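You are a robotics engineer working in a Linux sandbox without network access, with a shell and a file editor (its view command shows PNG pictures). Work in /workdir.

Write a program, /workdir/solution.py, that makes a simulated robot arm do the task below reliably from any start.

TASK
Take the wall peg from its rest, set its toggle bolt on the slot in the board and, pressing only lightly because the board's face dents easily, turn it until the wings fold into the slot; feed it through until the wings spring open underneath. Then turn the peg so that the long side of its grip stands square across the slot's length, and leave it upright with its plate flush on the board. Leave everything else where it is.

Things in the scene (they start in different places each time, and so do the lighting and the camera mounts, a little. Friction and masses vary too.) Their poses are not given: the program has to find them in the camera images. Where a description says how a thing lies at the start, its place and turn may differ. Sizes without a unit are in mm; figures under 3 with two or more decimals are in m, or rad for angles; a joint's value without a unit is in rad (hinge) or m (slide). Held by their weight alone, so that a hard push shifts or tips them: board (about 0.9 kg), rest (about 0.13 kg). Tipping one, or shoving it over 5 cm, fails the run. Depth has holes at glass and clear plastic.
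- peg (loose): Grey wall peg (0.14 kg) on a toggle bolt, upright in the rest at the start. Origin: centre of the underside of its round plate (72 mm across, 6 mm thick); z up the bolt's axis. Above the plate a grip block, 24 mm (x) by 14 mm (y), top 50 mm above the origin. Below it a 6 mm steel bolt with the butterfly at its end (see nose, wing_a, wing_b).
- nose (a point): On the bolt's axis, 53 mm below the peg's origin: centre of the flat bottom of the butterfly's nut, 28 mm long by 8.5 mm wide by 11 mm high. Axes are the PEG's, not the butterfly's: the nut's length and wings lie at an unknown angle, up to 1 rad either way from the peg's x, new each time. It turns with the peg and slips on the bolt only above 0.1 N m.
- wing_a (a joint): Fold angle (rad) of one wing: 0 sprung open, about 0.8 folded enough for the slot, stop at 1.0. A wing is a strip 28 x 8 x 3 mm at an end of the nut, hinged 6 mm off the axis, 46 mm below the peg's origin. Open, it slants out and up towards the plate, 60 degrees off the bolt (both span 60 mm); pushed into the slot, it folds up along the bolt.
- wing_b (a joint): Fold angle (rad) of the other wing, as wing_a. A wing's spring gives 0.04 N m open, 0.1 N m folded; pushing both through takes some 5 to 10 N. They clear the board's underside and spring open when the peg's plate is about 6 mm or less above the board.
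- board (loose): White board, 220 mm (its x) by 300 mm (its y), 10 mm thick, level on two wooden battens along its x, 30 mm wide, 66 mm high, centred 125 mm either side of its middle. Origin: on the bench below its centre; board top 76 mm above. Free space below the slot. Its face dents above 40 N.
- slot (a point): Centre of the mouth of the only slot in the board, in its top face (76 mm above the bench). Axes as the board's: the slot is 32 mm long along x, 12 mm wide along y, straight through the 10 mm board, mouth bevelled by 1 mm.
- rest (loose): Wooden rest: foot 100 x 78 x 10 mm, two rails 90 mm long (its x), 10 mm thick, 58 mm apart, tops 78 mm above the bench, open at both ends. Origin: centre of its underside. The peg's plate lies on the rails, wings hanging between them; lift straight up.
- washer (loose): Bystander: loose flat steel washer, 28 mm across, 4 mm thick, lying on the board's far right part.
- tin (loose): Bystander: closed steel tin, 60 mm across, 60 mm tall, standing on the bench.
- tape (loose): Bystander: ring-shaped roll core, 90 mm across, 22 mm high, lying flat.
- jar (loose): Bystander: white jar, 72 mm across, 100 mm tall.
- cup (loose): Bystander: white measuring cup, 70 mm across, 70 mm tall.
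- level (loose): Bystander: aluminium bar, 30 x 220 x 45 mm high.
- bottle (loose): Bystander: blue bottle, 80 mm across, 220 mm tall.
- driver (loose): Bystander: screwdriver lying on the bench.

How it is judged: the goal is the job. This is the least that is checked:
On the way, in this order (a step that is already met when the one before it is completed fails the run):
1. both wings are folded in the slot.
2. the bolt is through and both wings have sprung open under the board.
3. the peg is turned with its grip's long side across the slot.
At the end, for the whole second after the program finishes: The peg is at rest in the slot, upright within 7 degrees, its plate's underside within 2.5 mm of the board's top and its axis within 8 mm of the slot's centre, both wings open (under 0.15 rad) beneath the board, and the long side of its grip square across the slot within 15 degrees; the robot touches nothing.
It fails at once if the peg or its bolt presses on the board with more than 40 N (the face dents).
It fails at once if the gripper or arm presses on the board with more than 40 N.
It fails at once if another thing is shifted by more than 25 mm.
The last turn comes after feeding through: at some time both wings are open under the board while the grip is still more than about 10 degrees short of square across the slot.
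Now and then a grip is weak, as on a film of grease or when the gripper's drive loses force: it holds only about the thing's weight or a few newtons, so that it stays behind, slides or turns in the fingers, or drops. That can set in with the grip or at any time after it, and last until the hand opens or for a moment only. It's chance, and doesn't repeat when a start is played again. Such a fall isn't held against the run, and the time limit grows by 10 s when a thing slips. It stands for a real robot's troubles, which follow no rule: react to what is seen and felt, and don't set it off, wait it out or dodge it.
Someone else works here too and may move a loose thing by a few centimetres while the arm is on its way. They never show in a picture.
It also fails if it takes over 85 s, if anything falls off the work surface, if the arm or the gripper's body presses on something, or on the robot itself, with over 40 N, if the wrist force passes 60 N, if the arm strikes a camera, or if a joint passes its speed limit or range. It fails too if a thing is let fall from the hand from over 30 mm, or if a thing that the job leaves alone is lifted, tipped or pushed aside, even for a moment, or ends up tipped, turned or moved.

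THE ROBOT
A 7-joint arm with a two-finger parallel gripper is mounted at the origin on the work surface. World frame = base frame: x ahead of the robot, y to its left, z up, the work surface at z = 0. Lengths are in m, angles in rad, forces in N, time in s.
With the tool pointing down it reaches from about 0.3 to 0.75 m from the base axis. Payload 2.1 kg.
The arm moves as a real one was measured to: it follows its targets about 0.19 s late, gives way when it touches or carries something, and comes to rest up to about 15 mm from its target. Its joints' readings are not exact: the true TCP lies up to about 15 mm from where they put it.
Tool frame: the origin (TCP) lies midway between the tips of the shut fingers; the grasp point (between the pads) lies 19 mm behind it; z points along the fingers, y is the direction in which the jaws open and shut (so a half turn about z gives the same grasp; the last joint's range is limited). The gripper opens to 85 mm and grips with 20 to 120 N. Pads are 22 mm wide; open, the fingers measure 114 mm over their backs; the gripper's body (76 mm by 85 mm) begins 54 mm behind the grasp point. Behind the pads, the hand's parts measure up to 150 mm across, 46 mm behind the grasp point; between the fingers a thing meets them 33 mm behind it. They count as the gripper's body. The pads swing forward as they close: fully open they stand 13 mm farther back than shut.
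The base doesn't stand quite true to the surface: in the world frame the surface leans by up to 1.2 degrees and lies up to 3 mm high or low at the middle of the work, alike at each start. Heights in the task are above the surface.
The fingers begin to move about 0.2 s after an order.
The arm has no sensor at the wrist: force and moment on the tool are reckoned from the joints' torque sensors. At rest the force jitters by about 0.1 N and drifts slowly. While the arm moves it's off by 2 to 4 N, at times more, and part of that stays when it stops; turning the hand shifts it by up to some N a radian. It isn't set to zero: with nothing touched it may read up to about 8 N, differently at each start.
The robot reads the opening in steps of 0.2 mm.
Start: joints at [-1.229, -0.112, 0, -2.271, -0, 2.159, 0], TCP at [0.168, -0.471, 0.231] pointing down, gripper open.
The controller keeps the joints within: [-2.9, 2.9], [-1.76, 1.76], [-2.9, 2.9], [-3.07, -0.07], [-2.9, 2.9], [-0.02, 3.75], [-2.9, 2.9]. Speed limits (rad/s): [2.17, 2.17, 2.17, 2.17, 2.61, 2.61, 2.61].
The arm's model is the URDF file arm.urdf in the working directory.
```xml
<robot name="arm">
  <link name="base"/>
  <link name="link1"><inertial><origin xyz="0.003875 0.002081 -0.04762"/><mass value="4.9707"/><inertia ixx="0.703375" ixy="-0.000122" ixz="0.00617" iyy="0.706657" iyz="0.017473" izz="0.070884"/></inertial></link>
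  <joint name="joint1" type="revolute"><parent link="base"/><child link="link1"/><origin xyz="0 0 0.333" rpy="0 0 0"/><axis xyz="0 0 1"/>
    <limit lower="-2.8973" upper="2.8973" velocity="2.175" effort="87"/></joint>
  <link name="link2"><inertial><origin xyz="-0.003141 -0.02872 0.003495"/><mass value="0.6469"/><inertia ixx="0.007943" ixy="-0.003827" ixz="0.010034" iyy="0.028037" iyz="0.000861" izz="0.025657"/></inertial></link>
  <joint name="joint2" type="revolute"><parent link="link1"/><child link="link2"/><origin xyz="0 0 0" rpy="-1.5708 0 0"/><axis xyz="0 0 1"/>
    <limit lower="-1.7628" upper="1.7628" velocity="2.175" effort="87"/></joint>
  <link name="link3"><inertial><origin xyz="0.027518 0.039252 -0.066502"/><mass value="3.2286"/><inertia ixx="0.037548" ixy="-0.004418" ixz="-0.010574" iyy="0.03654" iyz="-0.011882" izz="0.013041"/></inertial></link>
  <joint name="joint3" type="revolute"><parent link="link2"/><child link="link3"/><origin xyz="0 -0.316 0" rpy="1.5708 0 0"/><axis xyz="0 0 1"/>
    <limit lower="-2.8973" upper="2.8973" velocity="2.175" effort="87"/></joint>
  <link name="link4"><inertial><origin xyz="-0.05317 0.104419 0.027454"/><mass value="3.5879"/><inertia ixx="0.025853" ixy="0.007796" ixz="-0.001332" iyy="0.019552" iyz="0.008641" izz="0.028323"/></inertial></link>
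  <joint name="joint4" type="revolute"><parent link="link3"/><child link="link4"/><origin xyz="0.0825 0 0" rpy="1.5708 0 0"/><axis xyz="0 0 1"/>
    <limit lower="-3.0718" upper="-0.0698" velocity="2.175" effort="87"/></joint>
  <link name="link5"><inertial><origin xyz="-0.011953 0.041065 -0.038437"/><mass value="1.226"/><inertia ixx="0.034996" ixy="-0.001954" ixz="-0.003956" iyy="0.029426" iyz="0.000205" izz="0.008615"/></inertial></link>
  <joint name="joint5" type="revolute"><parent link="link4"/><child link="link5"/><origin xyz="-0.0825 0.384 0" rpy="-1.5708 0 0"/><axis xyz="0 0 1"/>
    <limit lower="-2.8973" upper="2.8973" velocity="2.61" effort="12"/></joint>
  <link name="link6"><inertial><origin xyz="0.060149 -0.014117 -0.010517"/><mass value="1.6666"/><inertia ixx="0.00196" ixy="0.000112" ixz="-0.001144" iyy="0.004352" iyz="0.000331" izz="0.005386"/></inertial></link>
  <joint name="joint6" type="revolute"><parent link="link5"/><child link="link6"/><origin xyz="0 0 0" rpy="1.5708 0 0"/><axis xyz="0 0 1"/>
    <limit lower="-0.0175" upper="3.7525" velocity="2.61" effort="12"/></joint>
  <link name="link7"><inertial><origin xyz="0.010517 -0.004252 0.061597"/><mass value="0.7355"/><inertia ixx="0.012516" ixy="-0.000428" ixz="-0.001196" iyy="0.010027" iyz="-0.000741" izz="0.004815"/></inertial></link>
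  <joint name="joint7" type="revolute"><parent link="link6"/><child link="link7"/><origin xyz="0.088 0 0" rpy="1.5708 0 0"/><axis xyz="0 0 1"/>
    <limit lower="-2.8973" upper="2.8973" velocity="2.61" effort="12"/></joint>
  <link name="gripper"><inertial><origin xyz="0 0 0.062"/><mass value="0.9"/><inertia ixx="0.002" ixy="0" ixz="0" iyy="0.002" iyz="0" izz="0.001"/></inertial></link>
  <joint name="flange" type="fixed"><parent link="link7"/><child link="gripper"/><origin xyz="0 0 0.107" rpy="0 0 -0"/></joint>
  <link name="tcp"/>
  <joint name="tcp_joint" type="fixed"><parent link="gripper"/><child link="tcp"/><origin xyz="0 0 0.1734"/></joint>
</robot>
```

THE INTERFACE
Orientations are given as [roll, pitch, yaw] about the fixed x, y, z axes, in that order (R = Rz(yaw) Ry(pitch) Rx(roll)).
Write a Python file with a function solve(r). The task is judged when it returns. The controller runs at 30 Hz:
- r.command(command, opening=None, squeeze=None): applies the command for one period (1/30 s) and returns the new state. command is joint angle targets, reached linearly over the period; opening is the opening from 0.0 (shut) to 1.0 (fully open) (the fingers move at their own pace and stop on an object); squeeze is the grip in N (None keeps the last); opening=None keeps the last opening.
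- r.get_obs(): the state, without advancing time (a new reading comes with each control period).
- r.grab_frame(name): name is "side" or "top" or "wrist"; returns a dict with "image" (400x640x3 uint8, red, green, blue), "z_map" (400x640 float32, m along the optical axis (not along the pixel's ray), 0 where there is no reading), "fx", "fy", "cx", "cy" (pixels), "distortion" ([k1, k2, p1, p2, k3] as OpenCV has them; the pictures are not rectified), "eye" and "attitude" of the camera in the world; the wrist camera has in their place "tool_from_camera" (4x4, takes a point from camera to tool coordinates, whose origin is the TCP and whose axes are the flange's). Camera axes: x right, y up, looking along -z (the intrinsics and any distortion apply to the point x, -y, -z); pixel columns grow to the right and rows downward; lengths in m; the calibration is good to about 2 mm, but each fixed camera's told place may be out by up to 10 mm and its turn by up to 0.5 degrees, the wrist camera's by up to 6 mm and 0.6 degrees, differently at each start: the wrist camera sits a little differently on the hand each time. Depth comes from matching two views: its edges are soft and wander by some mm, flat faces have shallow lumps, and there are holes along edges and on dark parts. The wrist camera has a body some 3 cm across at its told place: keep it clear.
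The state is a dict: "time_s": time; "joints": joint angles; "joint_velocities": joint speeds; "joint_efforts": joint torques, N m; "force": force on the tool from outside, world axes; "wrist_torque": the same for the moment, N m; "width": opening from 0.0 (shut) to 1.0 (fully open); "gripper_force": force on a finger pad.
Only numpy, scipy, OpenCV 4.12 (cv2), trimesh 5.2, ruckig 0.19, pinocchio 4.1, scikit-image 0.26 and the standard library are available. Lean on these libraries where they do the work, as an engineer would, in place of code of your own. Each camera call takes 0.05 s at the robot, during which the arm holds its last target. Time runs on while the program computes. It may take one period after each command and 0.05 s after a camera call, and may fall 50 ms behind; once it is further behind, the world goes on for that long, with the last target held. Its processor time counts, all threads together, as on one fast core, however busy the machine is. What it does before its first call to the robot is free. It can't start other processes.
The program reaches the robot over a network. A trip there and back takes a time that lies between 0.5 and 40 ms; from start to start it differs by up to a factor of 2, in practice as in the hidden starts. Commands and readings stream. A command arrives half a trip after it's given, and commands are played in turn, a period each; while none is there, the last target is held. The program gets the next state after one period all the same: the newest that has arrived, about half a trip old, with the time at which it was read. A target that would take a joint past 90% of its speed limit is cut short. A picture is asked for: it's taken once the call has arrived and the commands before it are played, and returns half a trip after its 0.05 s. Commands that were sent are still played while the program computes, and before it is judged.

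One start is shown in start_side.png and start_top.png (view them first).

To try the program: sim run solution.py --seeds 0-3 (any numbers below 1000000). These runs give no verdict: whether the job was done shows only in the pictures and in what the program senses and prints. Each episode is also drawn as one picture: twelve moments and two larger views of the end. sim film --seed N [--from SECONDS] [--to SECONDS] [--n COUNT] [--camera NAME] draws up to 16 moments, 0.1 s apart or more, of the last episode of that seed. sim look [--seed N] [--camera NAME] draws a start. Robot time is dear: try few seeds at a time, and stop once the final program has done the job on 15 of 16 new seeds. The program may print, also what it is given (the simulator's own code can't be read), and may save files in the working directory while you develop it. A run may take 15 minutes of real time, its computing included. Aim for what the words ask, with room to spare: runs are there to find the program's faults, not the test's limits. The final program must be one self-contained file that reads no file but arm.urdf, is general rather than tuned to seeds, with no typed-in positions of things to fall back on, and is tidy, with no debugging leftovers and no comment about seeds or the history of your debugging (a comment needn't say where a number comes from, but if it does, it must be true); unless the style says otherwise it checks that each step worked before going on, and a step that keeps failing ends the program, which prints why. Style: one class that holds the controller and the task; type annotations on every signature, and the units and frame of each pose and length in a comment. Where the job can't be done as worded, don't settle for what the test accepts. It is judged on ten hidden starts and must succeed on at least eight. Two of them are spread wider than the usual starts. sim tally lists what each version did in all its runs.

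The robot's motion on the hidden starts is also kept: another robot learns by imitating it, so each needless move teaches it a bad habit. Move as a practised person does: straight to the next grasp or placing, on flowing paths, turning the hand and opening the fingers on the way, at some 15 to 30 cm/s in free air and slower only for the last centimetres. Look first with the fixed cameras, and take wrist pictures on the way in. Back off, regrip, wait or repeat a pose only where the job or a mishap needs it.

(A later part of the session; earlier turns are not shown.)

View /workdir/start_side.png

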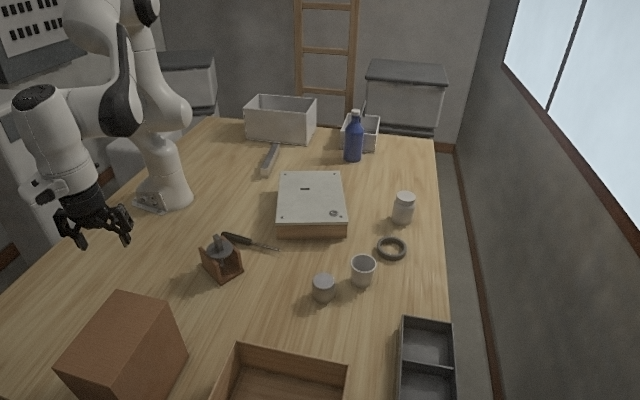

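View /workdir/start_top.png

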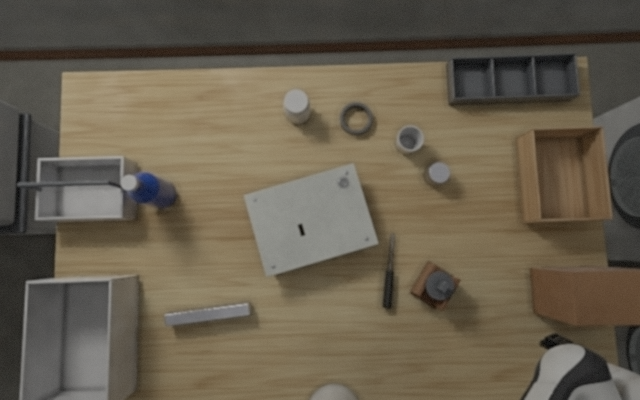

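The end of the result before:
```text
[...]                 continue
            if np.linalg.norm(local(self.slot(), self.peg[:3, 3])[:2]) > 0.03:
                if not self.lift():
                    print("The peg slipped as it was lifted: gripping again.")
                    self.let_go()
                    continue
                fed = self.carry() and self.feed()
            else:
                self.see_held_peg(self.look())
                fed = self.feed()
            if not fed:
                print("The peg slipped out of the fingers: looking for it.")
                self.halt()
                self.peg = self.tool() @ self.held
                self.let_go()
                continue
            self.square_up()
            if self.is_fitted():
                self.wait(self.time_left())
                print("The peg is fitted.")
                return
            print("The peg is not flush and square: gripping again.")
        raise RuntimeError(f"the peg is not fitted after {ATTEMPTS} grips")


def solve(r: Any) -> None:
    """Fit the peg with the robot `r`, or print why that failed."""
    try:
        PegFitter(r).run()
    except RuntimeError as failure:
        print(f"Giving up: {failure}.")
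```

```bash
cd /workdir; sim run solution.py --seeds 100-107
```

```text
seed 100: ran (13.98 s, 0.17 s of it while the program computed)
  peaks (forces smoothed over 0.04 s; joint_speed as a share of its limit): {'wrist_N': 7.26, 'joint_speed': 0.72}
  printed:
    The peg is fitted.
seed 101: ran (13.51 s, 0.07 s of it while the program computed)
  peaks (forces smoothed over 0.04 s; joint_speed as a share of its limit): {'wrist_N': 7.15, 'joint_speed': 0.72}
  printed:
    The peg is fitted.
seed 102: ran (13.88 s, 0.17 s of it while the program computed)
  peaks (forces smoothed over 0.04 s; joint_speed as a share of its limit): {'wrist_N': 6.99, 'joint_speed': 0.73}
  printed:
    The peg is fitted.
seed 103: ran (12.93 s, 0.17 s of it while the program computed)
  peaks (forces smoothed over 0.04 s; joint_speed as a share of its limit): {'wrist_N': 6.77, 'joint_speed': 0.59}
  printed:
    The peg is fitted.
seed 104: ran (13.87 s, 0.17 s of it while the program computed)
  peaks (forces smoothed over 0.04 s; joint_speed as a share of its limit): {'wrist_N': 7.04, 'joint_speed': 0.72}
  printed:
    The peg is fitted.
seed 105: ran (14.44 s, 0.16 s of it while the program computed)
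  peaks (forces smoothed over 0.04 s; joint_speed as a share of its limit): {'wrist_N': 6.99, 'joint_speed': 0.71}
  printed:
    The peg is fitted.
seed 106: ran (13.71 s, 0.17 s of it while the program computed)
  peaks (forces smoothed over 0.04 s; joint_speed as a share of its limit): {'wrist_N': 6.87, 'joint_speed': 0.72}
  printed:
    The peg is fitted.
seed 107: ran (17.26 s, 0.17 s of it while the program computed)
  peaks (forces smoothed over 0.04 s; joint_speed as a share of its limit): {'wrist_N': 7.07, 'joint_speed': 0.73}
  printed:
    The peg slipped as it was lifted: gripping again.
    The peg is fitted.
seed 100 drawn, picture: /workdir/pics/film_40_100.png
seed 101 drawn, picture: /workdir/pics/film_40_101.png
seed 102 drawn, picture: /workdir/pics/film_40_102.png
seed 103 drawn, picture: /workdir/pics/film_40_103.png
seed 104 drawn, picture: /workdir/pics/film_40_104.png
seed 105 drawn, picture: /workdir/pics/film_40_105.png
seed 106 drawn, picture: /workdir/pics/film_40_106.png
seed 107 drawn, picture: /workdir/pics/film_40_107.png
8 run
```

```bash
cd /workdir; sim run solution.py --seeds 108-115
```

View /workdir/pics/film_40_107.png

```text
seed 108: ran (14.34 s, 0.17 s of it while the program computed)
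  peaks (forces smoothed over 0.04 s; joint_speed as a share of its limit): {'wrist_N': 7.19, 'joint_speed': 0.72}
  printed:
    The peg is fitted.
seed 109: ran (13.52 s, 0.2 s of it while the program computed)
  peaks (forces smoothed over 0.04 s; joint_speed as a share of its limit): {'wrist_N': 6.64, 'joint_speed': 0.69}
  printed:
    The peg is fitted.
seed 110: ran (13.74 s, 0.12 s of it while the program computed)
  peaks (forces smoothed over 0.04 s; joint_speed as a share of its limit): {'wrist_N': 6.74, 'joint_speed': 0.73}
  printed:
    The peg is fitted.
seed 111: ran (14.0 s, 0.08 s of it while the program computed)
  peaks (forces smoothed over 0.04 s; joint_speed as a share of its limit): {'wrist_N': 6.77, 'joint_speed': 0.73}
  printed:
    The peg is fitted.
seed 112: ran (13.59 s, 0.11 s of it while the program computed)
  peaks (forces smoothed over 0.04 s; joint_speed as a share of its limit): {'wrist_N': 6.91, 'joint_speed': 0.73}
  printed:
    The peg is fitted.
seed 113: ran (13.14 s, 0.12 s of it while the program computed)
  peaks (forces smoothed over 0.04 s; joint_speed as a share of its limit): {'wrist_N': 6.74, 'joint_speed': 0.72}
  printed:
    The peg is fitted.
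seed 114: ran (13.56 s, 0.16 s of it while the program computed)
  peaks (forces smoothed over 0.04 s; joint_speed as a share of its limit): {'wrist_N': 7.88, 'joint_speed': 0.46}
  printed:
    The peg is fitted.
seed 115: ran (17.56 s, 0.13 s of it while the program computed)
  peaks (forces smoothed over 0.04 s; joint_speed as a share of its limit): {'wrist_N': 7.05, 'joint_speed': 0.73}
  printed:
    The peg slipped as it was lifted: gripping again.
    The peg is fitted.
seed 108 drawn, picture: /workdir/pics/film_48_108.png
seed 109 drawn, picture: /workdir/pics/film_48_109.png
seed 110 drawn, picture: /workdir/pics/film_48_110.png
seed 111 drawn, picture: /workdir/pics/film_48_111.png
seed 112 drawn, picture: /workdir/pics/film_48_112.png
seed 113 drawn, picture: /workdir/pics/film_48_113.png
seed 114 drawn, picture: /workdir/pics/film_48_114.png
seed 115 drawn, picture: /workdir/pics/film_48_115.png
8 run
```

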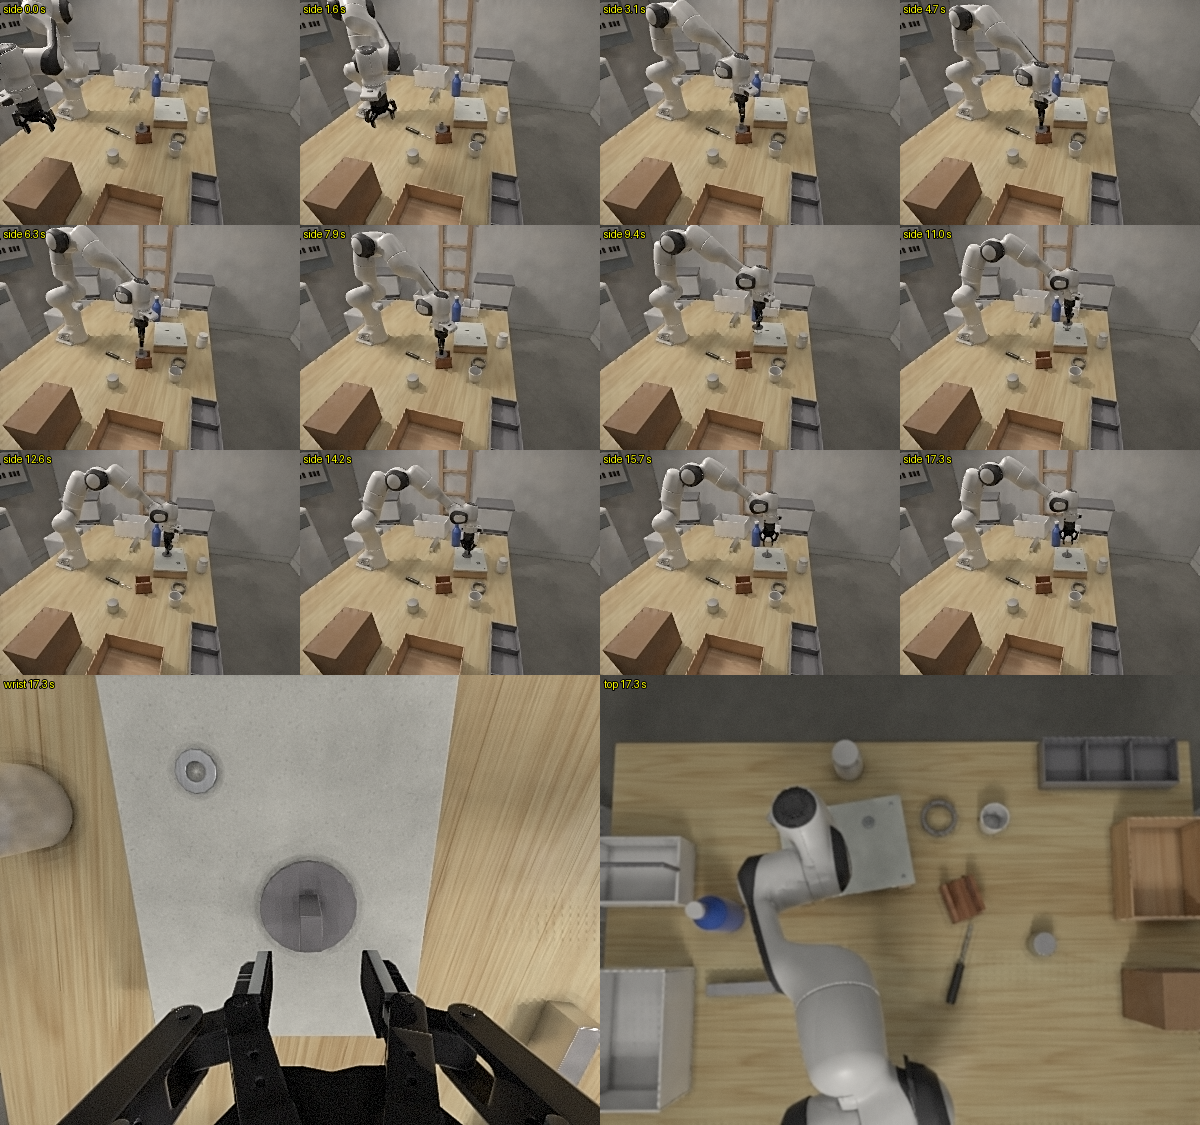

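```bash
cd /workdir; python - <<'E'
import cv2,glob,numpy as np
T=[]
for s in range(100,116):
    im=cv2.imread(glob.glob('pics/film_*_%d.png'%s)[0]);a=im[:225,:300];b=im[450:675,900:]
    w=cv2.resize(im[675:,:600],(300,225),interpolation=cv2.INTER_AREA);cv2.putText(w,str(s),(240,20),0,.6,(0,0,255),2)
    T.append(np.hstack([w,np.clip(cv2.absdiff(a,b)*3.,0,255).astype('u1')]))
T+=[T[0]*0]*2
cv2.imwrite('dev/a.png',np.vstack([np.hstack(T[i:i+3]) for i in range(0,18,3)]))
E
sim tally | tail -8; grep -n -i "seed\|debug" solution.py; wc -l solution.py
```

View /workdir/dev/a.png

```text
version 1, dev/cap.py: 4 runs, on seeds 0-3; peak wrist force 0 N, highest fall 0 mm, largest shift of a thing to be left alone 0 mm
version 2, dev/e1.py: 2 runs, on seeds 0-1; peak wrist force 2 N, highest fall 0 mm, largest shift of a thing to be left alone 0 mm
version 3, dev/e2.py: 2 runs, on seeds 2-3; peak wrist force 3 N, highest fall 0 mm, largest shift of a thing to be left alone 0 mm
version 4, dev/dbg.py: 10 runs, on seeds 0-8; peak wrist force 16 N, highest fall 0 mm, largest shift of a thing to be left alone 2 mm
version 5, dev/dbg.py: 9 runs, on seeds 8-16; peak wrist force 10 N, highest fall 0 mm, largest shift of a thing to be left alone 2 mm
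version 6, dev/dbg.py: 2 runs, on seeds 17-18; peak wrist force 7 N, highest fall 0 mm, largest shift of a thing to be left alone 0 mm
version 7, dev/dbg.py: 3 runs, on seeds 19-20; peak wrist force 9 N, highest fall 57 mm, largest shift of a thing to be left alone 34 mm
version 8, solution.py as it stands: 16 runs, on seeds 100-115; peak wrist force 8 N, highest fall 0 mm, largest shift of a thing to be left alone 1 mm
918 solution.py
```

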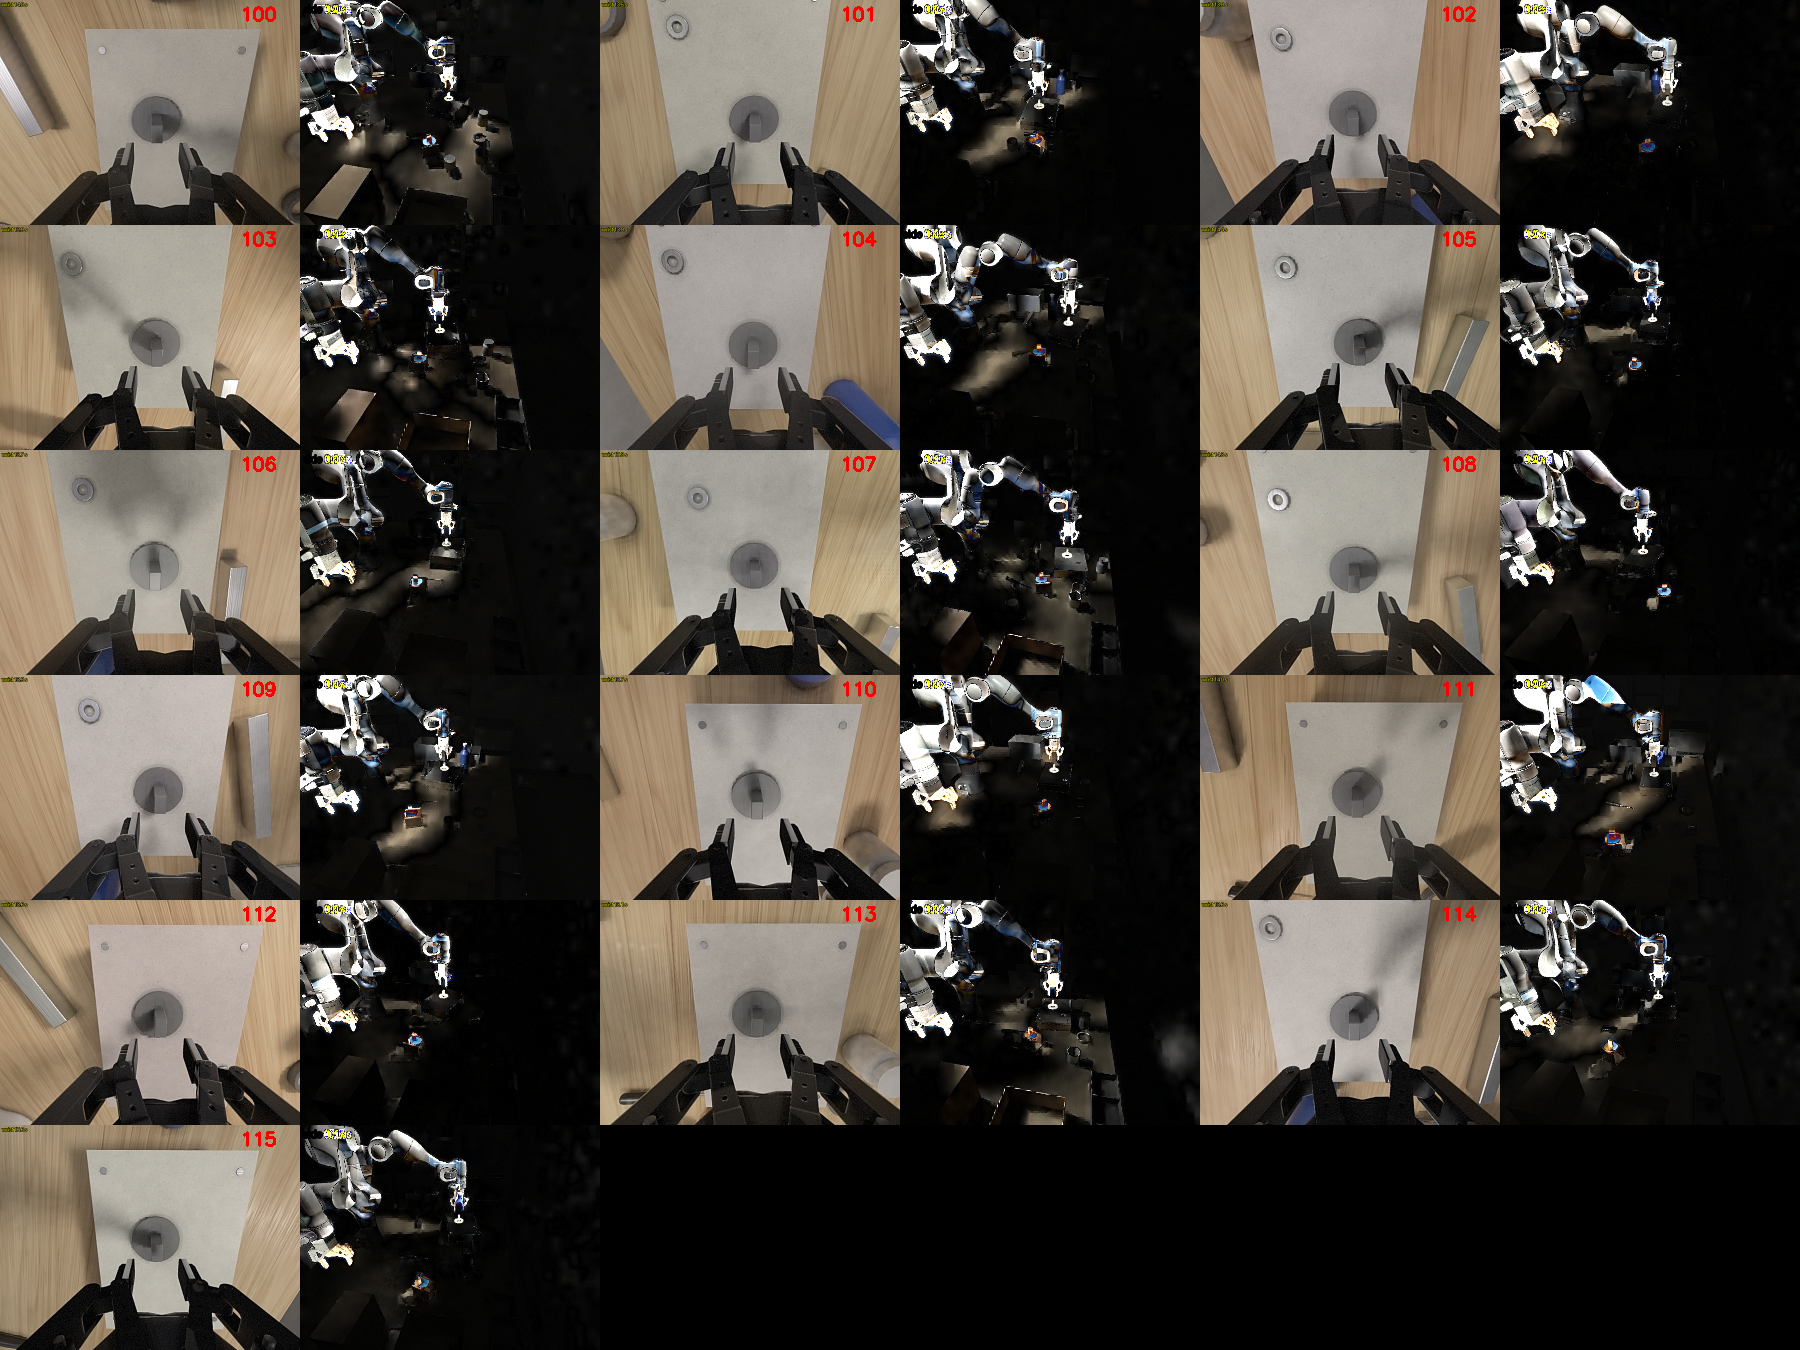

